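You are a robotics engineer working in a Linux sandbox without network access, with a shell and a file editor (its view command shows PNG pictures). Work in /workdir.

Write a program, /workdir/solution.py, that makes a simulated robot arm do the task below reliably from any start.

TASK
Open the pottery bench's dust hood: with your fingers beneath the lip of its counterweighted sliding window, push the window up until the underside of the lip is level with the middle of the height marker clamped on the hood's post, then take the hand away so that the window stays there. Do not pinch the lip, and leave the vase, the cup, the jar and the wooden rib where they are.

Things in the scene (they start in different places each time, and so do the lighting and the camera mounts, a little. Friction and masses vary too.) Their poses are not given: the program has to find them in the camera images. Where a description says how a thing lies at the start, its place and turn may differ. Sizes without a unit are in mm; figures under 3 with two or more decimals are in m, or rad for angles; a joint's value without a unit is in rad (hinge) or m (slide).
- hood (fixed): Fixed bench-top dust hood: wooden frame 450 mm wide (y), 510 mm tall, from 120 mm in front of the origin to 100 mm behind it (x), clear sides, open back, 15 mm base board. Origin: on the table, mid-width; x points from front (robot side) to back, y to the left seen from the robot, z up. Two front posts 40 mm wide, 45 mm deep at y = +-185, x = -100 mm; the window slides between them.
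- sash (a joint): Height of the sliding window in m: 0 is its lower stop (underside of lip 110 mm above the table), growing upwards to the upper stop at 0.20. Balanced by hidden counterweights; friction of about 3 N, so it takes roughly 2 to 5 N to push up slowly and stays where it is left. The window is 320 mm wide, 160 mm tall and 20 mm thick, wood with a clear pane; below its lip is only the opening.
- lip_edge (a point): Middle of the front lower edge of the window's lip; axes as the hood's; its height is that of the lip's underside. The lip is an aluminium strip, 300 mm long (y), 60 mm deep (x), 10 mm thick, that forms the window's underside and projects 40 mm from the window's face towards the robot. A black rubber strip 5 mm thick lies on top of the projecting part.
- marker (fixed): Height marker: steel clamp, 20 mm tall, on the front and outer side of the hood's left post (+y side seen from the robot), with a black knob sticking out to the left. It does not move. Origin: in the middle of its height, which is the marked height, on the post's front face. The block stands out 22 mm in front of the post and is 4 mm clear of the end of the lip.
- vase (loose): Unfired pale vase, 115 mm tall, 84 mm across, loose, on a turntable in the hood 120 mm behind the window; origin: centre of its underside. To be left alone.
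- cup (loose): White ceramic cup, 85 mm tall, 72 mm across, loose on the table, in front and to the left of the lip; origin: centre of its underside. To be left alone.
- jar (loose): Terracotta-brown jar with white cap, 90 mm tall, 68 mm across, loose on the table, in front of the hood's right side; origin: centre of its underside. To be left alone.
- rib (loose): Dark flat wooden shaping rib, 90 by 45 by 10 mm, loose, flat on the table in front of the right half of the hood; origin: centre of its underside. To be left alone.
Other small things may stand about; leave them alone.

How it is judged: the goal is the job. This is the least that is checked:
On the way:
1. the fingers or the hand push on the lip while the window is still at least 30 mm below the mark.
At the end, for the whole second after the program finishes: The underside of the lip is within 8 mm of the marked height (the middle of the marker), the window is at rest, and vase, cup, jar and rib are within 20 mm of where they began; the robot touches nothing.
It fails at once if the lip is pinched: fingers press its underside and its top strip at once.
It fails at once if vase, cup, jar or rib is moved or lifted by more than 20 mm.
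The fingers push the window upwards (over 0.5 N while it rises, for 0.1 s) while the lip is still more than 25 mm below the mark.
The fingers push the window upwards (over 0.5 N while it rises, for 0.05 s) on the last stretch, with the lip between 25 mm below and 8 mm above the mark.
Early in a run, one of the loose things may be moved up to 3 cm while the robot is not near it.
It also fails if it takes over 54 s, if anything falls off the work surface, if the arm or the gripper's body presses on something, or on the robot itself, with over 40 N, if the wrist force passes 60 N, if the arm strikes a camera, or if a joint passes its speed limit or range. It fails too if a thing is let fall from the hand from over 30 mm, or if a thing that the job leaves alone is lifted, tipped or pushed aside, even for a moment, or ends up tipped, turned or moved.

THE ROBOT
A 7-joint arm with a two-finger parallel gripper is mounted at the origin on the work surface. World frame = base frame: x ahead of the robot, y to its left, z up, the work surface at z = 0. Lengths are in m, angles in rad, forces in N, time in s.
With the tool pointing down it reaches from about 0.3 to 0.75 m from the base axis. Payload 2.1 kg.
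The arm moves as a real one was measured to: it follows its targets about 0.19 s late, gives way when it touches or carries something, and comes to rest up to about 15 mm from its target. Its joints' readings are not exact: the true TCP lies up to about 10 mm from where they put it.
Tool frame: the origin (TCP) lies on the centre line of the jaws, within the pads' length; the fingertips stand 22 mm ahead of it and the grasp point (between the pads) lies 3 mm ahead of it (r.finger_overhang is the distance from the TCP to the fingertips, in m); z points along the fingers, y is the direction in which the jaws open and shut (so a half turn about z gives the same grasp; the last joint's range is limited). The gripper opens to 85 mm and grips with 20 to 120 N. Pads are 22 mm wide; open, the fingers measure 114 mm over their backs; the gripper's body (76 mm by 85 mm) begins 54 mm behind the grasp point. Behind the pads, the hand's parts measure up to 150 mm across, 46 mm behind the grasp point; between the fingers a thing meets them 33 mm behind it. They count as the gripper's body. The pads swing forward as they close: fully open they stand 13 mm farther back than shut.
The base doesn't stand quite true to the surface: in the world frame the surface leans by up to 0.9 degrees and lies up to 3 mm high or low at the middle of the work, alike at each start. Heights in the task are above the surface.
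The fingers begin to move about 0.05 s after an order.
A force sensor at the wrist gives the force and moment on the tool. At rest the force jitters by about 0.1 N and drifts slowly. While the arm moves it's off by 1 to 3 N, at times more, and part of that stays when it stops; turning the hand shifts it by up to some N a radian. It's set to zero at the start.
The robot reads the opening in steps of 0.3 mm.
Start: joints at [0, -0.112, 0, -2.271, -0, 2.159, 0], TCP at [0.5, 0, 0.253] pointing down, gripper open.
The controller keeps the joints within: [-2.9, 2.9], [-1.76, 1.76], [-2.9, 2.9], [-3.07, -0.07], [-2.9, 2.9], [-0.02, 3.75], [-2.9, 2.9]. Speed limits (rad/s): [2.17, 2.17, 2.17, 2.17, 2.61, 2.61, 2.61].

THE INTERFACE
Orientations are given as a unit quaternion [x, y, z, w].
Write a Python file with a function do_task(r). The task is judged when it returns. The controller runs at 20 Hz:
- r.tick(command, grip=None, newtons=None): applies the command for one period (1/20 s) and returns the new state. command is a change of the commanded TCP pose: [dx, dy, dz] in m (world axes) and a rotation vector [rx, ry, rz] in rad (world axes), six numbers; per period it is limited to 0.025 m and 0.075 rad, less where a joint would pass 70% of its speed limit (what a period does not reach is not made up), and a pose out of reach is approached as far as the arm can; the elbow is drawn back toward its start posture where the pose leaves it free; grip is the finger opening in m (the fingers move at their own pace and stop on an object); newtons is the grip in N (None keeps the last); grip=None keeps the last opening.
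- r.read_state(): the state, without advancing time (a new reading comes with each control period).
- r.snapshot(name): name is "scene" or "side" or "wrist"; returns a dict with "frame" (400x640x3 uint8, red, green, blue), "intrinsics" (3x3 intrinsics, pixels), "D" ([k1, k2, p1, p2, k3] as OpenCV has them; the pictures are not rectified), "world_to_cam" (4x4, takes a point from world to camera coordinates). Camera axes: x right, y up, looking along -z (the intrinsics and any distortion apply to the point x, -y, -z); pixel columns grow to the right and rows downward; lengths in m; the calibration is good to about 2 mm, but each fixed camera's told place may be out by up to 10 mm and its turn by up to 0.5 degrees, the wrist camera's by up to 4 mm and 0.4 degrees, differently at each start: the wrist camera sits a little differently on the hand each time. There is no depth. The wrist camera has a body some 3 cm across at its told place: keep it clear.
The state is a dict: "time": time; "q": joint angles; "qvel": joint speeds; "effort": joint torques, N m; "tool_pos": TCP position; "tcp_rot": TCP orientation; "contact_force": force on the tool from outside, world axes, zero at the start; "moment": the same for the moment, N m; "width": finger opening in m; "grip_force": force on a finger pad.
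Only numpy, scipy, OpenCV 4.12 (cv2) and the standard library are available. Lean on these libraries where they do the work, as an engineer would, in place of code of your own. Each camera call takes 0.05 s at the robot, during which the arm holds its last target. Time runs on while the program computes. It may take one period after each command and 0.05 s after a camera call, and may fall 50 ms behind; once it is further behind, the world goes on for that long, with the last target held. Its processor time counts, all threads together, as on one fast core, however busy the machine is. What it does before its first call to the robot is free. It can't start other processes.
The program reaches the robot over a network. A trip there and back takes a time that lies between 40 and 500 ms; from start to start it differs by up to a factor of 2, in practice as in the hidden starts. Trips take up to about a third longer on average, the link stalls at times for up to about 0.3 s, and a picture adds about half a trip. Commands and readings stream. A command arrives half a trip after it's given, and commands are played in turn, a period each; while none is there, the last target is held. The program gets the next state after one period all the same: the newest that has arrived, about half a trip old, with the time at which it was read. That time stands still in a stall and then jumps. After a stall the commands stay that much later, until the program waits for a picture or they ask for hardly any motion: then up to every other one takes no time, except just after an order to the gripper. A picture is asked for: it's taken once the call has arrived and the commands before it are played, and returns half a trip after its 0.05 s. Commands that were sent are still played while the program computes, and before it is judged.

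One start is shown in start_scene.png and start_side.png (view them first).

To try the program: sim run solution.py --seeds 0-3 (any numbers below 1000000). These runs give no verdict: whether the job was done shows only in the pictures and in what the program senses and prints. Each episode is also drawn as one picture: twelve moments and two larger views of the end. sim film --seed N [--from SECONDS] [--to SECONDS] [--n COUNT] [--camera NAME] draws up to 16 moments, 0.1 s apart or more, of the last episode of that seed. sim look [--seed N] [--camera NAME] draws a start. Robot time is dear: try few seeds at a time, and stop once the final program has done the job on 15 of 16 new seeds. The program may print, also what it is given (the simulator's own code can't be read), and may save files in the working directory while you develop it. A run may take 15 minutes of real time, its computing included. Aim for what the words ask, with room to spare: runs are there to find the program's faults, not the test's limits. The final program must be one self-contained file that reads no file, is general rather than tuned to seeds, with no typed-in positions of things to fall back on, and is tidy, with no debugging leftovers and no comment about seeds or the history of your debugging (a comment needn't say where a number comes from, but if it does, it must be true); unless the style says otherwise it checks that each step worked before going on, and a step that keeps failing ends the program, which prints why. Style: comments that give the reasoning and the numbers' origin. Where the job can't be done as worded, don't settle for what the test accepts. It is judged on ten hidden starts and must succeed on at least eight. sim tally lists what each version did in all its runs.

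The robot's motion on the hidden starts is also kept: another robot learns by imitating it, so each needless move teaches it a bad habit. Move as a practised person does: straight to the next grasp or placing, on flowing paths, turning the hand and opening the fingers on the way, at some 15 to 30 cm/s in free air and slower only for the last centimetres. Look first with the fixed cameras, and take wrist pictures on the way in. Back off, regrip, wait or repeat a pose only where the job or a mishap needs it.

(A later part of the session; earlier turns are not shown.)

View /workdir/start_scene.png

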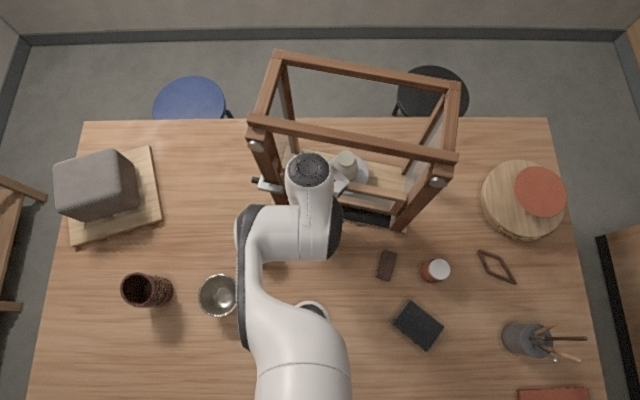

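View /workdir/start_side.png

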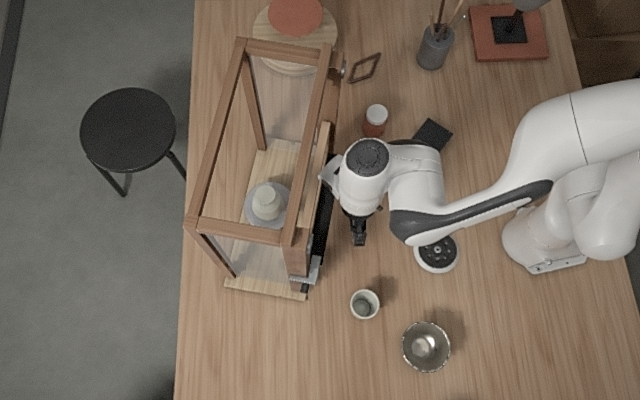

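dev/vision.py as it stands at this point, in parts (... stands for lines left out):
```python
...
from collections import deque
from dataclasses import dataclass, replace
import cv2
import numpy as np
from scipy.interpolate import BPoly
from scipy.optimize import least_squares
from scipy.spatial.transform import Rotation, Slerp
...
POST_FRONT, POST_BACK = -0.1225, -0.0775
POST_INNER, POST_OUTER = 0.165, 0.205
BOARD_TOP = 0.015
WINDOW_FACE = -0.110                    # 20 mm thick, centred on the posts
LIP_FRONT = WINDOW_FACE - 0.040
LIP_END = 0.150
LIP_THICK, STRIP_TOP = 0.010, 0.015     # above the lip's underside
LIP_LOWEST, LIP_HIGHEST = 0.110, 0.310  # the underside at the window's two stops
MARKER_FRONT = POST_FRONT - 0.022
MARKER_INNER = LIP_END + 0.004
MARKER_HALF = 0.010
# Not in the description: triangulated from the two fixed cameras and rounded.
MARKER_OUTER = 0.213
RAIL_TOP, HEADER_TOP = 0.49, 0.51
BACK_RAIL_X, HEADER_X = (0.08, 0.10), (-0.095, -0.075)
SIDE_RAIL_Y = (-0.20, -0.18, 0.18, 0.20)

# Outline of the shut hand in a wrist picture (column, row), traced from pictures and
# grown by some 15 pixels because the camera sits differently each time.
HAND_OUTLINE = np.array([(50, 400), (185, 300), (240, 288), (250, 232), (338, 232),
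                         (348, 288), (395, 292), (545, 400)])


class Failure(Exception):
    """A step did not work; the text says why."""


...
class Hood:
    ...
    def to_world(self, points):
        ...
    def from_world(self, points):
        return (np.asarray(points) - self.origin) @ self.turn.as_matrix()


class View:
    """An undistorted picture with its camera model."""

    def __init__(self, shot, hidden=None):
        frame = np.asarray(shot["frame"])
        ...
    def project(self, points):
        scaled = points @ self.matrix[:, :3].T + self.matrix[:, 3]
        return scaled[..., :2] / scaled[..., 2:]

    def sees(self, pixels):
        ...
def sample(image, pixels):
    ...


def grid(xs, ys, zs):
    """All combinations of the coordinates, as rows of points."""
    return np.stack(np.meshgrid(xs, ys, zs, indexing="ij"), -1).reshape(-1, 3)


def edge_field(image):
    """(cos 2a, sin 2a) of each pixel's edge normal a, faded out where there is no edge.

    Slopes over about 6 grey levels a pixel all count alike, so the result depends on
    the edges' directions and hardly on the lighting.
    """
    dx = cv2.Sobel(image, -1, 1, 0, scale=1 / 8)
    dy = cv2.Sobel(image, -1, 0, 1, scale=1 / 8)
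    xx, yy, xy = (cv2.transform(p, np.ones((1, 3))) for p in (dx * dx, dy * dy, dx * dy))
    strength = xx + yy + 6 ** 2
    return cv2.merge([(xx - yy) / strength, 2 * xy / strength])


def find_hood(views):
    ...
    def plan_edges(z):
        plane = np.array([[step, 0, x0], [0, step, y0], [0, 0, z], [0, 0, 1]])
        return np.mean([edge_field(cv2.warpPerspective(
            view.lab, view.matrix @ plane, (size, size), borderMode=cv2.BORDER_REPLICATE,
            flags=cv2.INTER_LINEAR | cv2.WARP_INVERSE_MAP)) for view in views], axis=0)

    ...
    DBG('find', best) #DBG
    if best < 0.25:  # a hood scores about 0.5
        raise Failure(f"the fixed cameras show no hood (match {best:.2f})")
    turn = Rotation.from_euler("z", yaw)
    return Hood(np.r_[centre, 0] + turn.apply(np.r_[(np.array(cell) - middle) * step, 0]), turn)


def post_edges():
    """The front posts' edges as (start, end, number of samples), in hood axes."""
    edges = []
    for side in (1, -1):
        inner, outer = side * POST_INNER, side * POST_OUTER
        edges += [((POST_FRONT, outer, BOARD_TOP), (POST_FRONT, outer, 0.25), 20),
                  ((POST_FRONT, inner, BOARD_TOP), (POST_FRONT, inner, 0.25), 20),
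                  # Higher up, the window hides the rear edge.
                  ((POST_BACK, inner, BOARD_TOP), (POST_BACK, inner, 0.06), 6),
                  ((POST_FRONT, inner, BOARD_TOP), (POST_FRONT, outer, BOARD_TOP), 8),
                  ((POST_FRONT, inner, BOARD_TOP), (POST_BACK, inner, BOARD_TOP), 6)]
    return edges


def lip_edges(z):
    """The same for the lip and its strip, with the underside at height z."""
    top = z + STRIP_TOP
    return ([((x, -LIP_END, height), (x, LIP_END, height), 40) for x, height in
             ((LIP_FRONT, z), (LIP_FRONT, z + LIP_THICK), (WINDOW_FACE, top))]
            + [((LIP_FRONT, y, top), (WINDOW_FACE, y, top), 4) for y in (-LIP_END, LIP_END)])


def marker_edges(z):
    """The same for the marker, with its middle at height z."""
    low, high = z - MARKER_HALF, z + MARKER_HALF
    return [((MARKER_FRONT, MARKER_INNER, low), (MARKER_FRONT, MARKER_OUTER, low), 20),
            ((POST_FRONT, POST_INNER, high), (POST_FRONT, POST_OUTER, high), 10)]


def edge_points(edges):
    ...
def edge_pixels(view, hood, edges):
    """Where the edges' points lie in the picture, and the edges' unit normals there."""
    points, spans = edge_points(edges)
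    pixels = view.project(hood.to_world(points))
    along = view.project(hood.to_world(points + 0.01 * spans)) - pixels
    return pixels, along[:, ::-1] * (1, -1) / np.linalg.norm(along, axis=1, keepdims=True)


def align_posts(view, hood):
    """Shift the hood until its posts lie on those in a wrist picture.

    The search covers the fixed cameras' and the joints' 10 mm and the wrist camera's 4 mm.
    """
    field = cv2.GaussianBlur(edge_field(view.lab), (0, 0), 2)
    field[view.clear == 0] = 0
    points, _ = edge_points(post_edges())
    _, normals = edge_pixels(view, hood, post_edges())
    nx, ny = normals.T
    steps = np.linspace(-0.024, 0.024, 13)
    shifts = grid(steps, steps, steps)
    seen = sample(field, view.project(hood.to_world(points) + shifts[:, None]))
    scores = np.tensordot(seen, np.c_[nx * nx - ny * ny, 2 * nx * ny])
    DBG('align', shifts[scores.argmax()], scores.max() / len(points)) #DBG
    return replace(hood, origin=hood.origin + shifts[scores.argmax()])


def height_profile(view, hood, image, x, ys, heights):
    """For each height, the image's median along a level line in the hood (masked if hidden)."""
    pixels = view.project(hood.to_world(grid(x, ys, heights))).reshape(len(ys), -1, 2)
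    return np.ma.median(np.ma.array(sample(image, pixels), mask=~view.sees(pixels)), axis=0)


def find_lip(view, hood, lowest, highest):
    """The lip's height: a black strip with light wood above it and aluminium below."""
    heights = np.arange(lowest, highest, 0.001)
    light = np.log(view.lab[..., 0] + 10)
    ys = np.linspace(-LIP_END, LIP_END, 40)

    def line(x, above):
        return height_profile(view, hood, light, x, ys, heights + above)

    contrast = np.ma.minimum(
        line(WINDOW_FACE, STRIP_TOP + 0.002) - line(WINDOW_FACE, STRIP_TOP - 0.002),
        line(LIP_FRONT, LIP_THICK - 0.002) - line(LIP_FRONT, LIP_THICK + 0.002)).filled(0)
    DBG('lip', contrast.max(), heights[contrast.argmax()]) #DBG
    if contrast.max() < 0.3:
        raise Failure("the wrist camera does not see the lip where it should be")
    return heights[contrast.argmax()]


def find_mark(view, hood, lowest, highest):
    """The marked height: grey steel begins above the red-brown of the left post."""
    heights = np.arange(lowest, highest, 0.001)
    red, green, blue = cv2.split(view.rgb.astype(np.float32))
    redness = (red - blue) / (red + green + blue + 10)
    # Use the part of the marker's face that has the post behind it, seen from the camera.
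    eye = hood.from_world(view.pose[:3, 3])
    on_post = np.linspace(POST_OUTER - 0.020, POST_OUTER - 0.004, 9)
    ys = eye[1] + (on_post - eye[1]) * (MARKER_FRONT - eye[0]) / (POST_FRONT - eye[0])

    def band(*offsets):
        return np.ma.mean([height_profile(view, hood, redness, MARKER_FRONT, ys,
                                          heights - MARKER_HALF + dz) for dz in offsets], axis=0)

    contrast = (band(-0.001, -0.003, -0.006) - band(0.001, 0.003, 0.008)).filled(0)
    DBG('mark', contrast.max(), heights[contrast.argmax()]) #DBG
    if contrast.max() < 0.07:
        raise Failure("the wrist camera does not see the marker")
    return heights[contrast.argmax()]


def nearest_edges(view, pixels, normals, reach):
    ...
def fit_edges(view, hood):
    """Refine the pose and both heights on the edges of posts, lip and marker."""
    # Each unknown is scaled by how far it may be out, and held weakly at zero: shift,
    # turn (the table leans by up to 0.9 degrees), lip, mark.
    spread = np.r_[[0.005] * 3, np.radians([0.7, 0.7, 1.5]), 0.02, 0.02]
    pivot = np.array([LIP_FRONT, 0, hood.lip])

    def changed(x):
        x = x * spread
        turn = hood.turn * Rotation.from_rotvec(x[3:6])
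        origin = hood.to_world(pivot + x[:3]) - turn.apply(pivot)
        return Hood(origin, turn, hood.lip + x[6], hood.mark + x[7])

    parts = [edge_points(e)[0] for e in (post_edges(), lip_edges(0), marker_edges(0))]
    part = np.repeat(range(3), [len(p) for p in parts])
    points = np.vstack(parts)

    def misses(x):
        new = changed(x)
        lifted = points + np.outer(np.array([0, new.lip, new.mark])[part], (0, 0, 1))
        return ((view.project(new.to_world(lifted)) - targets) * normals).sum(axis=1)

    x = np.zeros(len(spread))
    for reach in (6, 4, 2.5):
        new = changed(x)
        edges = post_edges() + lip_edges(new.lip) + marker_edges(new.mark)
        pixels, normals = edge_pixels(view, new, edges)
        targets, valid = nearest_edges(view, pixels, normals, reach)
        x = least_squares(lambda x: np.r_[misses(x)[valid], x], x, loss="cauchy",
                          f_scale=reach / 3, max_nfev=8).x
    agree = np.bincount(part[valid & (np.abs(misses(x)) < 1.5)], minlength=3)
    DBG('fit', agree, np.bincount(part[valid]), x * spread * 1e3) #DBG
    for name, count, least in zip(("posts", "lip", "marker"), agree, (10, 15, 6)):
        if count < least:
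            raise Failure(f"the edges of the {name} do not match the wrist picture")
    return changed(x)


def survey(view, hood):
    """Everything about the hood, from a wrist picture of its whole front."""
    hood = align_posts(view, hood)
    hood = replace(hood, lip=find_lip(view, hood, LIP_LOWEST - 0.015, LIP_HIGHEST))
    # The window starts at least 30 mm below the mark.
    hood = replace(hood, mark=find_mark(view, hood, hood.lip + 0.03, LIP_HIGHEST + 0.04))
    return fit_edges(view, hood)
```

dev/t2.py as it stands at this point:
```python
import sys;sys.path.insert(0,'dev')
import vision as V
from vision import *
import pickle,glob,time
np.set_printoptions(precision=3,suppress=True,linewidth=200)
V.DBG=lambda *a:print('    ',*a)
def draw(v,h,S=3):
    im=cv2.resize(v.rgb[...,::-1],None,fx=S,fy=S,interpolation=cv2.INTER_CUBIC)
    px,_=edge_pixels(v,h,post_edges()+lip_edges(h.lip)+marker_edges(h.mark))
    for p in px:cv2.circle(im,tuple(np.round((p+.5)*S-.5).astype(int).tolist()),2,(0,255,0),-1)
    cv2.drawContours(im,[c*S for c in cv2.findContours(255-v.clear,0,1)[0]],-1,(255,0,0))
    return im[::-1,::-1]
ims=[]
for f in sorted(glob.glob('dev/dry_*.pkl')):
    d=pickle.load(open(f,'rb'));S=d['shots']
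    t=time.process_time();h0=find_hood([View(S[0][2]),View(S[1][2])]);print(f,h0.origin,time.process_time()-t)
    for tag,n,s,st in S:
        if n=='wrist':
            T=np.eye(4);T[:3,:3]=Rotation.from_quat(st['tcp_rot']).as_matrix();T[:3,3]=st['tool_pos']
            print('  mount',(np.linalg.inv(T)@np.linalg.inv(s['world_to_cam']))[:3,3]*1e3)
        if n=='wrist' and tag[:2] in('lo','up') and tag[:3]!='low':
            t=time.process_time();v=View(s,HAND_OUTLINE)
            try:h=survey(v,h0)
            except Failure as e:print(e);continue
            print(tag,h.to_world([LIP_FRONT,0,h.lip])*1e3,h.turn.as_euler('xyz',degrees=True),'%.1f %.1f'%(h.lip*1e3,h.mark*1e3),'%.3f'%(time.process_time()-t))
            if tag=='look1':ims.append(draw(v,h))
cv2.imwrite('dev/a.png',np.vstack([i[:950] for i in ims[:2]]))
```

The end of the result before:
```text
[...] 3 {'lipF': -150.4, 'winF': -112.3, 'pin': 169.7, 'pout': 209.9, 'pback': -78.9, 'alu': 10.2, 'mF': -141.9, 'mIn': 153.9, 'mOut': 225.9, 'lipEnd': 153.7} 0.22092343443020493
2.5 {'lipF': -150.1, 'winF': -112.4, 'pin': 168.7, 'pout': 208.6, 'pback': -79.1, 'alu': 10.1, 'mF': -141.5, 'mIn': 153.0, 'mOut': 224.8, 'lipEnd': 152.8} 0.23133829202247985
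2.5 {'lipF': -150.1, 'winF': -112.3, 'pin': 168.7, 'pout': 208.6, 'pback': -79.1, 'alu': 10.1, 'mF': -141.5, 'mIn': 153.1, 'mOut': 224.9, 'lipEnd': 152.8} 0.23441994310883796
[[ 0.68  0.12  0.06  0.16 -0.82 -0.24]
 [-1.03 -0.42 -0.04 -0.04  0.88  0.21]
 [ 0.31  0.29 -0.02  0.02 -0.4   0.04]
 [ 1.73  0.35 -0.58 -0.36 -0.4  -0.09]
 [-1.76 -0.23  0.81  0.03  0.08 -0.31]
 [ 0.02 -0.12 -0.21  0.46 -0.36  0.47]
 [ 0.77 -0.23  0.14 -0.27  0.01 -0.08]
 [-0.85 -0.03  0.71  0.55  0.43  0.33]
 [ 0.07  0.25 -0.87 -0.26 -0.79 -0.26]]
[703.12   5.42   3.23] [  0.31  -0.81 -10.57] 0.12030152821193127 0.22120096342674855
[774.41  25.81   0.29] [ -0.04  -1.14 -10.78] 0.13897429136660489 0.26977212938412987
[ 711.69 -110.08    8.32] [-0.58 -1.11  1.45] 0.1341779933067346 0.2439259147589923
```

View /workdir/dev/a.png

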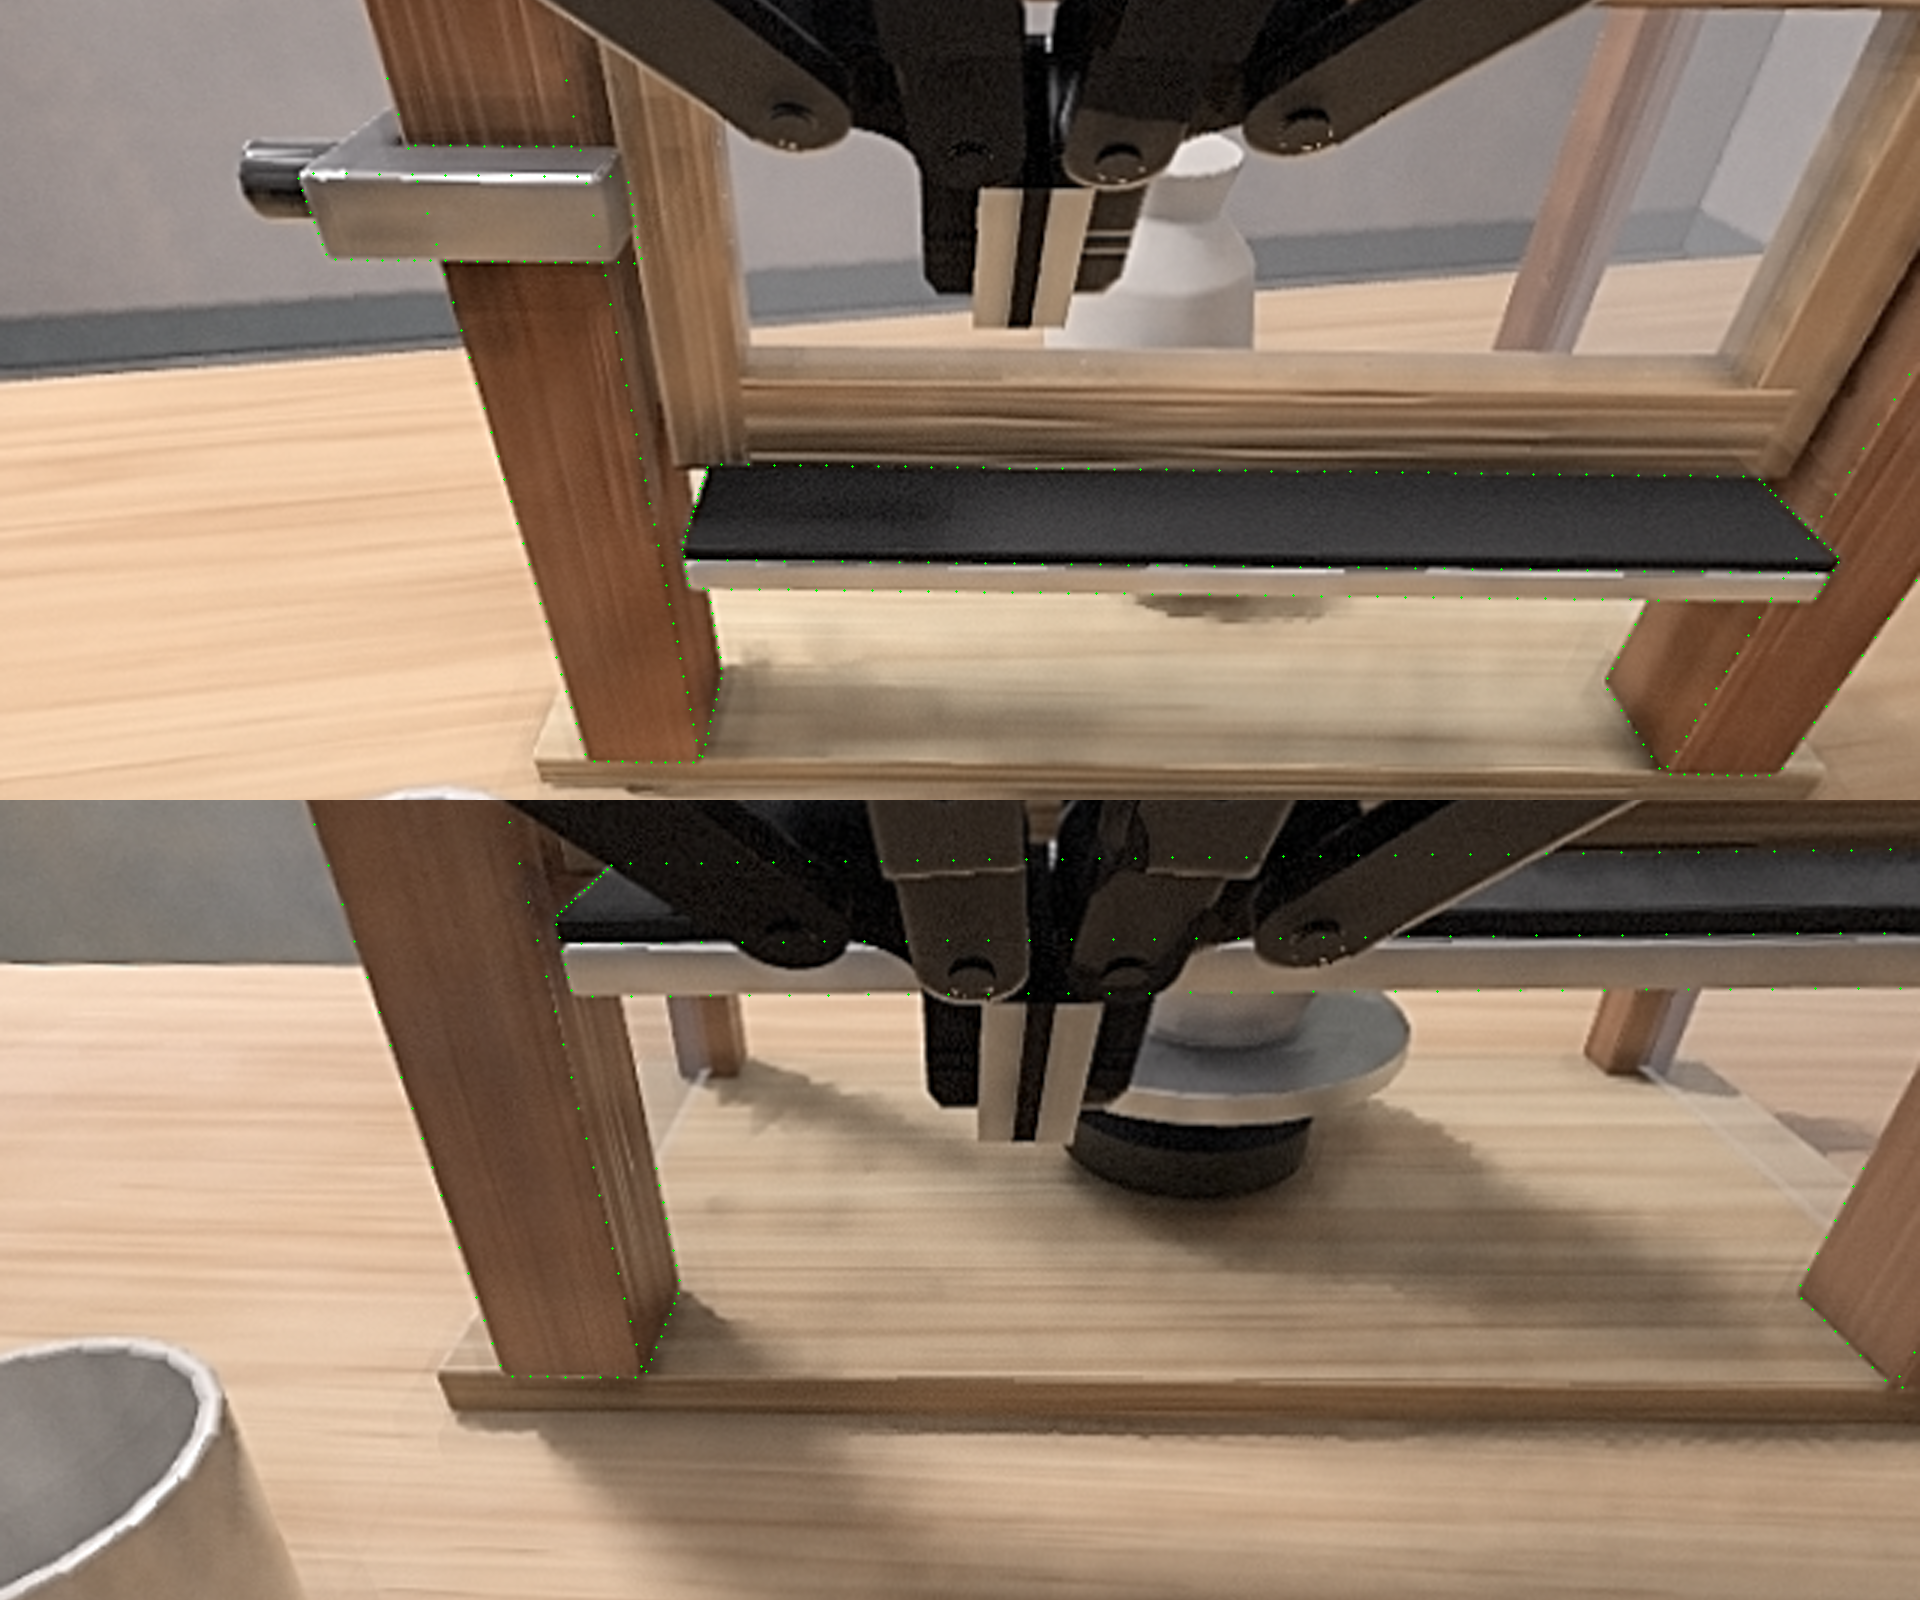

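```bash
cd /workdir; python3 - <<'E'
import re
s=open('dev/vision.py').read()
def rep(a,b):
    global s
    assert s.count(a)==1,a
    s=s.replace(a,b)
rep('''# Not in the description: triangulated from the two fixed cameras and rounded.
MARKER_OUTER = 0.213
''','''# Not in the description: measured in pictures from several viewpoints.
MARKER_OUTER = 0.220
STRIP_BACK = -0.112
''')
rep('(0.08, 0.10), (-0.095, -0.075)','(0.075, 0.095), (-0.10, -0.08)')
rep('''[(50, 400), (185, 300), (240, 288), (250, 232), (338, 232),
                         (348, 288), (395, 292), (545, 400)]''','''[(15, 400), (185, 296), (240, 288), (250, 232), (338, 232),
                         (348, 288), (400, 292), (565, 400)]''')
rep('''        scaled = points @ self.matrix[:, :3].T + self.matrix[:, 3]
        return scaled[..., :2] / scaled[..., 2:]
''','''        pixels = cv2.perspectiveTransform(points.reshape(-1, 1, 3), self.matrix)
        return pixels.reshape(*points.shape[:-1], 2)
''')
rep('def edge_field(image):','def edge_field(image, slope):')
rep('Slopes over about 6 grey levels a pixel all count alike','Edges steeper than `slope` grey levels a pixel all count alike')
rep('6 ** 2','slope ** 2')
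rep('cv2.WARP_INVERSE_MAP)) for view','cv2.WARP_INVERSE_MAP), 6) for view')
rep('(WINDOW_FACE, top))]','(STRIP_BACK, top))]')
rep('''            + [((LIP_FRONT, y, top), (WINDOW_FACE, y, top), 4) for y in (-LIP_END, LIP_END)])''',
'''            + [((LIP_FRONT, y, top), (STRIP_BACK, y, top), 12) for y in (-LIP_END, LIP_END)]
            + [((LIP_FRONT, y, z), (LIP_FRONT, y, top), 6) for y in (-LIP_END, LIP_END)])''')
rep('(POST_FRONT, inner, 0.25), 20)','(POST_FRONT, inner, 0.25), 8)')
rep('(POST_FRONT, outer, 0.25), 20)','(POST_FRONT, outer, 0.25), 30)')
rep('(POST_BACK, inner, 0.06), 6)','(POST_BACK, inner, 0.06), 8)')
rep('line(WINDOW_FACE, STRIP_TOP + 0.002) - line(WINDOW_FACE, STRIP_TOP - 0.002)','line(STRIP_BACK, STRIP_TOP + 0.003) - line(STRIP_BACK, STRIP_TOP - 0.003)')
rep('line(LIP_FRONT, LIP_THICK - 0.002) - line(LIP_FRONT, LIP_THICK + 0.002)','line(LIP_FRONT, LIP_THICK - 0.003) - line(LIP_FRONT, LIP_THICK + 0.003)')
a=s.index('def align_posts');b=s.index('def height_profile')
s=s[:a]+'''def align_posts(view, hood):
    """Shift and turn the hood until its posts lie on those in a wrist picture.

    The first, coarse pass covers the fixed cameras' 10 mm, the joints' 10 mm, the wrist
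    camera's 4 mm and the 8 mm by which the table's lean can displace the top frame.
    """
    field = edge_field(view.lab, 15)  # above the slope of wood grain seen from close by
    field[view.clear == 0] = 0
    points, _ = edge_points(post_edges())
    nx, ny = edge_pixels(view, hood, post_edges())[1].T
    wanted = np.float32([nx * nx - ny * ny, 2 * nx * ny]).T
    coarse, fine = np.arange(-6, 7) * 0.006, np.arange(-3, 4) * 0.003
    for blur, shifts, yaws in ((4, grid(coarse, coarse, coarse[3:-3]), [0]),
                               (1.5, grid(fine, fine, fine), np.radians([-2, -1, 0, 1, 2]))):
        soft = cv2.GaussianBlur(field, (0, 0), blur)
        turned = [hood.moved((0, 0, 0), (0, 0, yaw)) for yaw in yaws]
        scores = np.array([np.einsum("spc,pc->s", sample(soft, view.project(
            candidate.to_world(points) + shifts[:, None])), wanted) for candidate in turned])
        i, j = np.unravel_index(scores.argmax(), scores.shape)
        DBG('align', shifts[j], np.degrees(yaws[i]), scores.max() / len(points)) #DBG
        hood = turned[i].moved(shifts[j], (0, 0, 0))
    return hood


'''+s[b:]
rep('''        return (np.asarray(points) - self.origin) @ self.turn.as_matrix()
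''','''        return (np.asarray(points) - self.origin) @ self.turn.as_matrix()

    def moved(self, shift, rotvec):
        """The hood shifted, and turned about the middle of its front (world axes)."""
        pivot = (POST_FRONT, 0, LIP_LOWEST)
        turn = Rotation.from_rotvec(rotvec) * self.turn
        return replace(self, origin=self.to_world(pivot) + shift - turn.apply(pivot), turn=turn)
''')
rep('''    pivot = np.array([LIP_FRONT, 0, hood.lip])
''','')
rep('''        turn = hood.turn * Rotation.from_rotvec(x[3:6])
        origin = hood.to_world(pivot + x[:3]) - turn.apply(pivot)
        return Hood(origin, turn, hood.lip + x[6], hood.mark + x[7])
''','''        return replace(hood.moved(x[:3], x[3:6]), lip=hood.lip + x[6], mark=hood.mark + x[7])
''')
rep('for reach in (6, 4, 2.5):','for reach in (8, 5, 3, 2):')
rep('max_nfev=8','max_nfev=5')
s=s.replace('.lab','.colour')
open('dev/vision.py','w').write(s)
E
sed -i 's/^ims=\[\]/cv2.setNumThreads(1);ims=[]/; s/^            print(.  mount.*$/            pass/' dev/t2.py; python3 dev/t2.py
```

```text
     find 0.5833547115325928
dev/dry_15103.pkl [0.681 0.018 0.   ] 0.07805737000000001
     align [ 0.018 -0.012  0.   ] 0.0 0.09836943
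     align [0.    0.003 0.009] -1.0 0.20843215
     lip 0.5641501 0.11800000000000002
     mark 0.2354089816411336 0.21700000000000008
     fit [ 78 154  20] [ 78 155  26] [ 0.085 -0.366 -0.451  3.537 -9.342  3.842 -1.008  0.479]
look0 [551.133  34.632 125.307] [  0.3    -0.487 -10.781] 117.0 217.5 0.065
     align [ 0.018 -0.012  0.   ] 0.0 0.104001895
     align [-0.003  0.     0.003] 1.0 0.22788125
     lip 0.7443156 0.12600000000000003
     mark 0.2531467874844869 0.2270000000000001
     fit [ 83 154  20] [ 89 155  30] [  3.087   3.176   5.35    3.931  -7.013 -28.812  -8.949  -9.262]
look1 [551.138  35.112 125.229] [  0.291  -0.357 -10.652] 117.1 217.7 0.055
     align [ 0.018 -0.012  0.   ] 0.0 0.087869994
     align [-0.003  0.     0.003] 1.0 0.20099749
     lip 0.8414836 0.12600000000000003
     mark 0.2057945728302002 0.2260000000000001
     fit [ 81 153  20] [ 82 154  30] [  2.864   3.309   5.035   4.292  -7.472 -26.949  -8.588  -8.115]
up0 [550.9    35.19  125.265] [  0.315  -0.38  -10.545] 117.4 217.9 0.054
     align [ 0.018 -0.012  0.   ] 0.0 0.08231539
     align [0.    0.003 0.006] 0.0 0.19061106
     lip 0.62911844 0.12100000000000002
     mark 0.21877022584279382 0.22100000000000009
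     fit [ 80 152  20] [ 80 156  30] [ -0.066   0.342   1.911   4.052  -5.932 -10.238  -3.715  -3.362]
up1 [550.985  35.245 125.055] [  0.289  -0.293 -10.587] 117.3 217.6 0.049
     find 0.5691657662391663
dev/dry_18711.pkl [0.757 0.033 0.   ] 0.06646730300000003
     align [ 0.012 -0.006  0.   ] 0.0 0.1154563
     align [0.003 0.003 0.003] -1.0 0.20324494
     lip 0.962204 0.13800000000000004
     mark 0.13489031791687012 0.2640000000000001
     fit [ 86 139  14] [ 97 142  14] [ -1.1    -0.168   1.487  -4.212 -14.101   3.986  -2.454   0.825]
look0 [622.422  56.029 139.627] [ -0.084  -0.839 -10.771] 135.5 264.8 0.057
     align [ 0.012 -0.006  0.   ] 0.0 0.1078062
     align [0. 0. 0.] 1.0 0.21338978
     lip 0.7586956 0.13900000000000004
     mark 0.13774720827738446 0.27000000000000013
     fit [ 96 148  18] [100 151  18] [  1.564   3.461   4.654  -2.527 -11.189 -30.379  -4.035  -5.913]
look1 [622.163  56.605 139.302] [ -0.033  -0.656 -10.74 ] 135.0 264.1 0.061
     align [ 0.036  0.006 -0.018] 0.0 0.08468566
     align [ 0.003  0.003 -0.006] -1.0 0.15307122
     lip 0.7586665 0.14700000000000005
     mark 0.15419059991836548 0.28900000000000015
     fit [ 58 127  12] [ 79 135  12] [ -8.258  -8.497   0.688  11.533 -66.239  38.097   6.15   -0.769]
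up0 [636.673  58.129 128.002] [ 1.306 -3.624 -8.858] 153.1 288.2 0.063
     align [ 0.036  0.006 -0.018] 0.0 0.08513137
     align [ 0.    -0.003 -0.009] 1.0 0.15893343
     lip 0.8038254 0.15100000000000005
     mark 0.16212154428164166 0.29200000000000015
     fit [ 65 133  15] [ 82 144  15] [ -3.475  -2.288  -3.88   14.225 -68.976   7.758   9.058   3.838]
up1 [637.841  58.043 127.24 ] [ 1.411 -3.781 -8.602] 160.1 295.8 0.061
     find 0.6401826739311218
dev/dry_47705.pkl [ 0.701 -0.098  0.   ] 0.06742134500000008
     align [ 0.006 -0.012  0.006] 0.0 0.09686383
     align [-0.003  0.     0.006] 1.0 0.1814739
     lip 0.7694974 0.13300000000000003
     mark 0.12402398387591043 0.2390000000000001
     fit [ 79 145  27] [ 85 146  27] [  1.785   3.432 -10.147 -16.178  -1.575 -31.667   7.709  10.505]
look0 [ 556.247 -110.925  142.531] [-0.93  -0.056  1.186] 140.7 249.5 0.058
     align [ 0.    -0.012  0.018] 0.0 0.093494646
     align [ 0.003  0.    -0.006] 1.0 0.1775317
     lip 0.7128041 0.13300000000000003
     mark 0.13454643885294598 0.2390000000000001
     fit [ 73 150  26] [ 84 150  26] [  1.321   3.36    1.014 -13.587   3.372 -31.238  -3.374  -0.834]
look1 [ 555.894 -111.24   142.745] [-0.771  0.222  1.209] 129.6 238.2 0.055
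     align [ 0.    -0.012  0.012] 0.0 0.08568246
     align [ 0.003  0.006 -0.003] -2.0 0.15675326
     lip 0.57997656 0.13600000000000004
     mark 0.13378180066744488 0.2390000000000001
     fit [ 68 135  30] [ 73 136  30] [  1.285  -2.082   3.626 -14.992   5.916  19.203  -6.644  -1.059]
up0 [ 555.899 -110.603  142.147] [-0.856  0.347  1.098] 129.4 237.9 0.059
     align [ 0.    -0.012  0.012] 0.0 0.08593918
     align [ 0.003  0.003 -0.003] -1.0 0.15628466
     lip 0.7114825 0.13600000000000004
     mark 0.13267157475153604 0.2400000000000001
     fit [ 70 140  30] [ 73 140  30] [  1.225   0.771  -5.979 -18.178   7.266  -0.212   3.016   7.982]
up1 [ 555.937 -110.459  142.24 ] [-1.034  0.434  0.984] 139.0 248.0 0.054
```

```bash
cd /workdir; python3 - <<'E'
s=open('dev/vision.py').read()
def rep(a,b):
    global s
    assert s.count(a)==1,a
    s=s.replace(a,b)
def sect(a,b,t):
    global s
    s=s[:s.index(a)]+t+s[s.index(b):]
rep('def edge_field(image, slope):','def edge_field(image):')
rep('`slope` grey','about 6 grey');rep('slope ** 2','6 ** 2');rep('INVERSE_MAP), 6)','INVERSE_MAP))')
sect('def post_edges','def marker_edges','''def post_outline():
    """The front posts' outline as edges (start, end, number of samples) in hood axes.

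    Outlines run anticlockwise seen from the front, so their normals point inwards.
    """
    corners = np.array([(POST_FRONT, POST_OUTER, 0.25), (POST_FRONT, POST_OUTER, BOARD_TOP),
                        (POST_FRONT, POST_INNER, BOARD_TOP), (POST_BACK, POST_INNER, BOARD_TOP),
                        (POST_BACK, POST_INNER, 0.06)])  # higher up the lip hides this edge
    counts = [30, 8, 6, 8]
    mirrored = corners * (1, -1, 1)
    return [*zip(corners, corners[1:], counts), *zip(mirrored[1:], mirrored, counts)]


def strip_outline(z):
    """The black strip's outline, with the lip's underside at height z."""
    top, bottom = z + STRIP_TOP, z + LIP_THICK
    return [((STRIP_BACK, LIP_END, top), (LIP_FRONT, LIP_END, top), 12),
            ((LIP_FRONT, LIP_END, bottom), (LIP_FRONT, -LIP_END, bottom), 40),
            ((LIP_FRONT, -LIP_END, top), (STRIP_BACK, -LIP_END, top), 12),
            ((STRIP_BACK, -LIP_END, top), (STRIP_BACK, LIP_END, top), 20)]


def post_edges():
    """The posts' outline, and the faint edges between their front and inner faces."""
    return post_outline() + [((POST_FRONT, y, BOARD_TOP), (POST_FRONT, y, 0.25), 8)
                             for y in (-POST_INNER, POST_INNER)]


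def lip_edges(z):
    """The strip's outline, and the lower edge and ends of the lip's front face."""
    return (strip_outline(z) + [((LIP_FRONT, -LIP_END, z), (LIP_FRONT, LIP_END, z), 40)]
            + [((LIP_FRONT, y, z), (LIP_FRONT, y, z + STRIP_TOP), 6) for y in (-LIP_END, LIP_END)])


''')
rep('The same for the marker, with its middle at height z.',"The marker's lower and upper bounds as seen from above, for a mark at height z.")
rep('along[:, ::-1] * (1, -1)','along[:, ::-1] * (1, -1)')
sect('def align_posts','def find_mark','''def darkening(view, blur):
    """For each pixel, the direction in which the picture gets darker, blurred.

    Green parts the red-brown posts best from light wood. Its logarithm ignores the
    lighting's strength, and the soft limit keeps single harsh edges from ruling.
    """
    green = np.log(view.rgb[..., 1] + np.float32(10))
    dx, dy = cv2.Sobel(green, -1, 1, 0, scale=1 / 8), cv2.Sobel(green, -1, 0, 1, scale=1 / 8)
    weight = (view.clear > 0) / (cv2.magnitude(dx, dy) + 0.2)
    return cv2.GaussianBlur(cv2.merge([-dx * weight, -dy * weight]), (0, 0), blur)


def outline_scores(view, field, hood, outline, shifts):
    """How well a dark shape fills the outline, for each shift of it (world axes)."""
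    points = hood.to_world(edge_points(outline)[0]).astype(np.float32)
    inwards = edge_pixels(view, hood, outline)[1].astype(np.float32)
    pixels = view.project(points + np.float32(shifts)[:, None])
    return np.einsum("spc,pc->s", sample(field, pixels), inwards)


def align_front(view, hood):
    """Move the hood and its window until posts and strip lie on those in a wrist picture.

    The first pass's +-36 mm cover the errors of the fixed cameras (10 mm), the joints (10)
    and the wrist camera (4), and the 8 mm by which the table's lean moves the top frame.
    """
    coarse, fine = np.arange(-6, 7) * 0.006, np.arange(-2, 3) * 0.003
    travel = np.arange(-0.018, LIP_HIGHEST - LIP_LOWEST, 0.006)
    for blur, steps, slides, yaws in ((5, coarse, travel, [0]),
                                      (2, fine, fine, np.radians([-2, -1, 0, 1, 2]))):
        field = darkening(view, blur)
        places = grid(steps, steps, 0)
        found = []
        for yaw in yaws:
            turned = hood.moved((0, 0, 0), (0, 0, yaw))
            # At each place on the table, posts and strip each pick their own best height.
            posts, strip = (
                outline_scores(view, field, turned, outline, grid(steps, steps, heights))
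                .reshape(len(places), -1)
                for outline, heights in ((post_outline(), steps), (strip_outline(hood.lip), slides)))
            total = posts.max(axis=1) + strip.max(axis=1)
            i = total.argmax()
            rise, slide = steps[posts[i].argmax()], slides[strip[i].argmax()]
            found.append((total[i], replace(turned.moved(places[i] + (0, 0, rise), (0, 0, 0)),
                                            lip=hood.lip + slide - rise)))
        old = hood #DBG
        hood = max(found, key=lambda item: item[0])[1]
        DBG('align', (hood.origin - old.origin) * 1e3, hood.lip, np.array([f[0] for f in found])) #DBG
    return hood


def find_lip(view, hood):
    """The lip's height, within 30 mm of the height it is believed to have."""
    slides = grid(0, 0, np.arange(-30, 31) * 0.001)
    scores = outline_scores(view, darkening(view, 2), hood, strip_outline(hood.lip), slides)
    return hood.lip + slides[scores.argmax(), 2]


''')
rep('''        return np.ma.mean([height_profile(view, hood, redness, MARKER_FRONT, ys,
                                          heights - MARKER_HALF + dz) for dz in offsets], axis=0)
''','''        """Mean redness at these offsets from the marker's lower edge, for each height."""
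        points = grid(MARKER_FRONT, ys, offsets) + grid(0, 0, heights - MARKER_HALF)[:, None]
        pixels = view.project(hood.to_world(points))
        return np.ma.array(sample(redness, pixels), mask=~view.sees(pixels)).mean(axis=1)
''')
rep('''    hood = align_posts(view, hood)
    hood = replace(hood, lip=find_lip(view, hood, LIP_LOWEST - 0.015, LIP_HIGHEST))
''','''    hood = align_front(view, hood)
''')
s+='''

def gap_to_mark(view, hood, lip):
    """How far the lip's underside, thought to be at height `lip`, is below the mark."""
    hood = replace(hood, lip=lip)
    hood = fit_edges(view, replace(hood, lip=find_lip(view, hood),
                                   mark=find_mark(view, hood, hood.mark - 0.01, hood.mark + 0.01)))
    DBG('gap: lip, mark', hood.lip, hood.mark) #DBG
    return hood.mark - hood.lip
'''
open('dev/vision.py','w').write(s)
E
python3 dev/t2.py
cat > dev/lag.py <<'E'
import pickle,glob,numpy as np
d=pickle.load(open(sorted(glob.glob('dev/dry_*.pkl'))[1],'rb'))
for p,q,s in d['log'][84:]:print('%.3f'%s['time'],(p*1e3).round(1),(s['tool_pos']*1e3).round(1))
print([(t,n,round(st['time'],3)) for t,n,s,st in d['shots']])
E
python3 dev/lag.py
```

```text
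     find 0.5833547115325928
dev/dry_15103.pkl [0.681 0.018 0.   ] 0.06564586100000003
     align [ 18. -12.  -6.] 0.15200000000000002 [10.908]
     align [ 2.184  1.803 -6.   ] 0.16400000000000003 [19.717 18.917 17.614 18.754 18.572]
     mark 0.21166558618898745 0.23500000000000007
     fit [61 58 26] [68 66 26] [ 0.605 -0.37   4.295 -1.215 30.624  2.496 -2.74  -4.676]
look0 [556.4    38.225 154.348] [ -0.431   1.702 -11.863] 161.3 230.3 0.069
     align [ 18. -12.  -6.] 0.15200000000000002 [11.246]
     align [-2.647  2.109  6.   ] 0.14900000000000002 [20.098 18.001 19.03  21.383 20.024]
     mark 0.2471877910472729 0.23000000000000007
     fit [61 47 18] [83 53 28] [ 2.203 -0.679  4.027 -0.769 36.258  4.657 -3.798 -6.136]
look1 [551.442  30.406 150.188] [-0.364  2.046 -8.74 ] 145.2 223.9 0.057
     align [ 18. -12.  -6.] 0.15200000000000002 [11.057]
     align [-2.647  2.109  6.   ] 0.14900000000000002 [18.28  17.991 18.754 20.572 17.705]
     mark 0.20160480781837747 0.22900000000000006
     fit [70 60 22] [83 65 23] [ -2.68   -2.612   3.031   6.882 -27.792  11.97   -6.986  -0.42 ]
up0 [544.358  28.021 144.306] [ 0.63  -1.515 -8.322] 142.0 228.6 0.057
     align [ 18. -12.  -6.] 0.128 [11.123]
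     align [0. 3. 6.] 0.125 [23.118 29.333 29.87  20.609 17.227]
     mark 0.21602279168588145 0.22700000000000006
     fit [ 81 136  20] [ 81 136  30] [ -0.058   0.362   7.88    3.94   -5.857 -10.053  -7.703  -9.291]
up1 [550.993  35.261 125.037] [  0.282  -0.29  -10.577] 117.3 217.7 0.065
     find 0.5691657662391663
dev/dry_18711.pkl [0.757 0.033 0.   ] 0.063997109
     align [ 12.  -6. -12.] 0.15200000000000002 [9.442]
     align [-0.39   0.898  3.   ] 0.14900000000000002 [17.809 23.842 23.251 16.688 15.376]
     mark 0.13813132997872174 0.27700000000000014
     fit [ 90 123  14] [ 95 126  14] [  2.041  -0.098   1.444  -5.41  -11.692   2.058  -1.448  -0.072]
look0 [622.493  56.247 139.65 ] [ -0.177  -0.717 -10.881] 147.6 276.9 0.063
     align [ 12.  -6. -12.] 0.15200000000000002 [10.059]
     align [0. 3. 3.] 0.14900000000000002 [19.035 26.079 27.538 18.842 16.442]
     mark 0.13656516428346988 0.27800000000000014
     fit [ 91 130  18] [ 95 132  18] [  1.585   0.336   2.266  -2.856 -11.383 -12.745  -2.482  -2.431]
look1 [622.047  56.514 139.46 ] [ -0.044  -0.671 -10.73 ] 146.5 275.6 0.058
     align [18.  0.  0.] 0.134 [9.077]
     align [-3.39  -2.102  3.   ] 0.134 [18.571 26.52  25.1   18.729 14.271]
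     mark 0.14731413788265652 0.2650000000000001
     fit [ 77 107  12] [ 81 107  12] [-2.622 -1.992  1.486 -3.155 -4.177  1.861  0.255 -1.146]
up0 [621.167  57.233 138.612] [ -0.132  -0.269 -10.893] 134.3 263.9 0.062
     align [18.  0.  0.] 0.134 [8.943]
     align [-3.39  -2.102  3.   ] 0.134 [19.314 26.404 25.697 18.148 14.366]
     mark 0.1553637628202085 0.2650000000000001
     fit [ 79 112  14] [ 82 113  15] [-2.278 -1.963  1.61  -2.626 -5.882  2.614  0.285 -1.266]
up1 [621.466  57.228 138.722] [ -0.084  -0.359 -10.85 ] 134.3 263.7 0.060
     find 0.6401826739311218
dev/dry_47705.pkl [ 0.701 -0.098  0.   ] 0.06304312700000003
     align [  0. -12.   0.] 0.16999999999999998 [12.258]
     align [ 2.907  2.136 -0.   ] 0.16999999999999998 [18.215 18.719 20.219 20.864 19.892]
     mark 0.1247394703052662 0.251
     fit [76 56 27] [82 75 27] [  3.103   4.591   0.782 -18.87    4.78  -34.189   1.411  -1.154]
look0 [ 557.917 -109.04   172.331] [-1.071  0.312  1.038] 171.4 249.8 0.061
     align [  6. -12.  -6.] 0.17 [11.757]
     align [-3.093  2.136  6.   ] 0.167 [18.639 18.65  19.56  20.812 20.444]
     mark 0.13370928940949617 0.25100000000000006
     fit [78 62 26] [83 73 26] [  3.091   5.286   0.755 -22.38    7.736 -39.494   1.91   -0.394]
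look1 [ 558.072 -108.042  169.881] [-1.267  0.485  0.732] 168.9 250.6 0.056
     align [  0. -12.   0.] 0.16999999999999998 [12.41]
     align [0. 0. 3.] 0.16699999999999998 [17.875 18.818 19.969 19.569 19.248]
     mark 0.13333011556554725 0.24800000000000003
     fit [50 60 29] [70 71 29] [ 4.526  2.983 -2.908 -9.647 29.763 -7.325  3.197  0.431]
up0 [ 557.838 -111.482  171.085] [-0.499  1.722  1.573] 170.2 248.4 0.062
     align [  0. -12.   0.] 0.16999999999999998 [12.703]
     align [ 2.907  2.136 -3.   ] 0.173 [18.661 19.721 20.614 21.343 20.494]
     mark 0.13487890031602645 0.255
     fit [71 54 30] [76 72 30] [  2.413   4.644   4.606 -20.504   8.581 -35.882  -1.955  -5.846]
up1 [ 557.46  -108.85   172.891] [-1.157  0.532  0.939] 171.0 249.2 0.059
6.125 [576.8 126.6 235.4] [589.  126.9 202.6]
6.183 [576.9 126.5 238. ] [589.2 127.3 211.4]
6.225 [577.  126.5 239.5] [589.2 127.5 217.1]
6.275 [577.  126.5 240. ] [589.1 127.7 223.3]
6.492 [577.  126.5 240. ] [587.4 127.3 239. ]
6.550 [577.  126.5 240. ] [586.8 127.2 240. ]
6.592 [577.  126.5 240. ] [586.3 127.2 240.2]
6.650 [577.  126.5 240. ] [585.8 127.  239.9]
6.700 [577.  126.5 240. ] [585.4 126.9 239.5]
6.742 [577.  126.5 240. ] [585.2 126.8 239.2]
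6.800 [577.  126.5 240. ] [585.  126.5 238.9]
6.842 [577.  126.5 240. ] [584.9 126.4 238.7]
6.892 [577.  126.5 240. ] [584.9 126.3 238.6]
6.950 [577.  126.5 240. ] [584.9 126.3 238.6]
6.992 [577.  126.5 240. ] [584.9 126.3 238.6]
7.050 [577.  126.5 240. ] [584.9 126.3 238.6]
7.100 [577.  126.5 240. ] [584.8 126.3 238.6]
7.133 [577.  126.5 240. ] [584.8 126.3 238.6]
7.367 [577.  126.5 240.2] [584.8 126.4 238.6]
7.417 [577.  126.5 241. ] [584.8 126.4 238.6]
7.467 [577.  126.5 242.1] [584.8 126.4 238.6]
7.500 [577.  126.5 243.5] [584.8 126.5 238.6]
7.567 [577.  126.5 245. ] [584.8 126.5 238.6]
7.608 [577.  126.5 246.5] [584.8 126.5 238.6]
7.658 [577.  126.5 247.9] [584.9 126.5 238.9]
7.708 [577.  126.5 249. ] [585.  126.6 239.2]
7.767 [577.  126.5 249.8] [585.1 126.6 240.1]
7.808 [577.  126.5 250. ] [585.2 126.5 241. ]
7.858 [577.  126.5 250. ] [585.3 126.5 242.3]
7.908 [577.  126.5 250. ] [585.4 126.6 243.8]
7.958 [577.  126.5 250. ] [585.5 126.6 245.2]
8.017 [577.  126.5 250. ] [585.6 126.7 246.7]
8.058 [577.  126.5 250. ] [585.6 126.7 247.5]
8.108 [577.  126.5 250. ] [585.7 126.8 248.2]
8.167 [577.  126.5 250. ] [585.7 126.8 248.6]
8.208 [577.  126.5 250. ] [585.7 126.8 248.6]
8.267 [577.  126.5 250. ] [585.6 126.7 248.6]
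8.308 [577.  126.5 250. ] [585.6 126.7 248.6]
[('start', 'scene', 0.142), ('start', 'side', 0.317), ('start', 'wrist', 0.592), ('look0', 'wrist', 1.842), ('look1', 'wrist', 2.525), ('low0', 'wrist', 3.717), ('low1', 'wrist', 4.75), ('low1', 'scene', 4.925), ('low1', 'side', 5.075), ('up0', 'wrist', 6.442), ('up1', 'wrist', 7.317)]
```

```bash
cd /workdir; python3 - <<'E'
s=open('dev/vision.py').read()
def rep(a,b):
    global s
    assert s.count(a)==1,a
    s=s.replace(a,b)
def sect(a,b,t):
    global s
    s=s[:s.index(a)]+t+s[s.index(b):]
sect('def darkening','def outline_scores','''def darkening(view, blur):
    """For each pixel, the direction in which the blurred picture gets darker.

    Green parts the red-brown posts well from light wood. Its logarithm ignores the
    lighting's strength, and the soft limit keeps single harsh edges from ruling.
    """
    green = np.log(cv2.GaussianBlur(view.rgb[..., 1] + np.float32(10), (0, 0), blur))
    dx, dy = cv2.Sobel(green, -1, 1, 0, scale=1 / 8), cv2.Sobel(green, -1, 0, 1, scale=1 / 8)
    weight = (view.clear > 0) / (cv2.magnitude(dx, dy) + 0.4 / blur)
    return cv2.merge([-dx * weight, -dy * weight])


''')
rep('((5, coarse','((4, coarse')
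sect('    agree = np.bincount','    return changed(x)\n','''    agree = np.bincount(part[valid & (np.abs(misses(x)) < 1.5)], minlength=3)
    in_view = np.bincount(part[view.sees(pixels[None])[0]], minlength=3)
    DBG('fit', agree, in_view, x * spread * 1e3) #DBG
    # Lip and marker hide stretches of the posts. A lip that is found on some other long
    # edge matches under half of its points.
    for name, count, least in zip(("posts", "lip", "marker"), agree, in_view * (0.25, 0.5, 0.3)):
        if count < max(least, 5):
            raise Failure(f"the edges of the {name} do not match the wrist picture")
''')
open('dev/vision.py','w').write(s)
E
python3 dev/t2.py
```

```text
     find 0.5833547115325928
dev/dry_15103.pkl [0.681 0.018 0.   ] 0.07148527999999998
     align [ 18. -12.   0.] 0.128 [53.043]
     align [-0.39   0.898  6.   ] 0.119 [48.396 56.68  50.219 40.147 31.78 ]
     mark 0.23023044621502914 0.22000000000000006
     fit [ 77 135  20] [ 92 136  27] [ 0.101 -0.383  2.577  3.435 -9.536  4.177 -2.058 -2.477]
look0 [551.145  34.607 125.278] [  0.296  -0.499 -10.762] 116.9 217.5 0.072
     align [ 18. -12.   0.] 0.128 [54.108]
     align [-0.39   0.898  6.   ] 0.119 [45.895 57.86  56.344 45.598 35.282]
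     mark 0.23664520404956957 0.22000000000000006
     fit [ 87 135  20] [ 98 136  30] [ 0.052  0.221  2.469  3.693 -6.529  6.14  -2.036 -2.385]
look1 [551.107  35.156 125.275] [  0.278  -0.328 -10.649] 117.0 217.6 0.061
     align [ 18. -12.   0.] 0.122 [50.543]
     align [-0.39   0.898  6.   ] 0.119 [44.452 55.918 54.077 40.356 30.854]
     mark 0.20524640436525698 0.21900000000000006
     fit [ 79 133  20] [ 92 136  30] [-0.07   0.431  2.019  3.363 -6.336  7.008 -1.661 -1.118]
up0 [550.98   35.344 125.204] [  0.257  -0.32  -10.599] 117.3 217.9 0.062
     align [ 18. -12.   0.] 0.122 [51.326]
     align [0. 3. 6.] 0.119 [42.177 54.675 55.165 41.079 32.696]
     mark 0.21602279168588145 0.22100000000000006
     fit [ 80 136  20] [ 94 136  30] [-0.064  0.364  2.011  4.061 -5.382 -9.998 -1.848 -3.467]
up1 [550.991  35.261 125.037] [  0.284  -0.262 -10.574] 117.2 217.5 0.058
     find 0.5691657662391663
dev/dry_18711.pkl [0.757 0.033 0.   ] 0.06871205600000008
     align [12. -6.  6.] 0.134 [49.015]
     align [ 2.61   0.898 -0.   ] 0.134 [40.126 50.72  48.151 37.557 29.179]
     mark 0.13924470906535152 0.2610000000000001
     fit [ 86 123  14] [102 131  15] [ -1.139  -0.196  -1.533  -4.415 -15.048   4.07    1.687   3.924]
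look0 [622.356  56.004 139.722] [ -0.086  -0.894 -10.766] 135.7 264.9 0.056
     align [12. -6.  6.] 0.134 [51.028]
     align [0. 3. 0.] 0.134 [41.027 50.179 50.794 41.019 31.673]
     mark 0.13656516428346988 0.2630000000000001
     fit [ 93 129  18] [103 136  19] [  1.517   0.441  -1.469  -2.627 -12.897 -12.853   1.265   1.275]
look1 [622.07   56.583 139.432] [ -0.015  -0.754 -10.736] 135.3 264.3 0.055
     align [ 30.   0. -12.] 0.14 [47.596]
     align [-6.  0.  6.] 0.137 [33.638 42.273 47.271 38.461 31.568]
     mark 0.15014761459568274 0.27300000000000013
     fit [ 70 111  12] [ 88 114  13] [ -6.737  -1.364   3.116   0.538 -22.928  -6.207   2.19   -2.736]
up0 [625.443  57.517 135.68 ] [  0.263  -1.288 -10.359] 139.2 270.3 0.061
     align [ 30.   0. -12.] 0.14 [47.206]
     align [-6.  0.  6.] 0.137 [33.644 41.608 46.711 38.137 31.41 ]
     mark 0.16256503595246208 0.27300000000000013
     fit [ 72 115  15] [ 91 120  15] [ -6.247  -1.365   2.487   1.711 -26.232  -4.898   2.77   -2.187]
up1 [625.818  57.446 135.545] [  0.361  -1.462 -10.285] 139.8 270.8 0.058
     find 0.6401826739311218
dev/dry_47705.pkl [ 0.701 -0.098  0.   ] 0.059830943000000136
     align [  0. -12.   6.] 0.14 [53.27]
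     align [ 6.  3. -6.] 0.14300000000000002 [33.472 44.908 51.809 45.303 38.549]
     mark 0.13368962429187914 0.24900000000000008
     fit [ 77 127  26] [ 98 136  27] [ -0.797   0.182  -0.09  -12.902 -11.963 -11.446  -0.015   2.773]
look0 [ 556.317 -111.323  142.571] [-0.759 -0.664  1.349] 143.0 251.8 0.056
     align [  0. -12.   6.] 0.14 [53.803]
     align [ 6.  3. -6.] 0.14300000000000002 [35.964 47.514 51.082 46.43  38.08 ]
     mark 0.13742203182644314 0.24900000000000008
     fit [ 81 130  26] [ 97 136  27] [ -1.113   0.155   0.249 -12.23   -9.406 -12.181  -0.382   2.506]
look1 [ 556.086 -111.355  142.615] [-0.716 -0.518  1.305] 142.6 251.5 0.057
     align [  0. -12.   6.] 0.14 [51.555]
     align [ 3.  3. -6.] 0.14300000000000002 [33.542 44.581 46.882 41.489 34.504]
     mark 0.13838770654466417 0.2500000000000001
     fit [ 61 116  30] [ 90 120  30] [  1.177   0.751  -1.885 -15.644   7.745 -15.395   0.797   2.442]
up0 [ 555.945 -110.543  142.132] [-0.884  0.468  1.114] 143.8 252.4 0.059
     align [  0. -12.   6.] 0.14 [52.029]
     align [ 3.  3. -6.] 0.14300000000000002 [33.585 46.219 47.546 43.638 34.738]
     mark 0.13150473877235697 0.2500000000000001
     fit [ 71 120  30] [ 91 124  30] [  1.526   0.846   1.849 -18.119   1.016 -17.197  -2.742  -0.523]
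up1 [ 556.062 -110.378  142.143] [-1.036  0.086  1.014] 140.3 249.5 0.057
```

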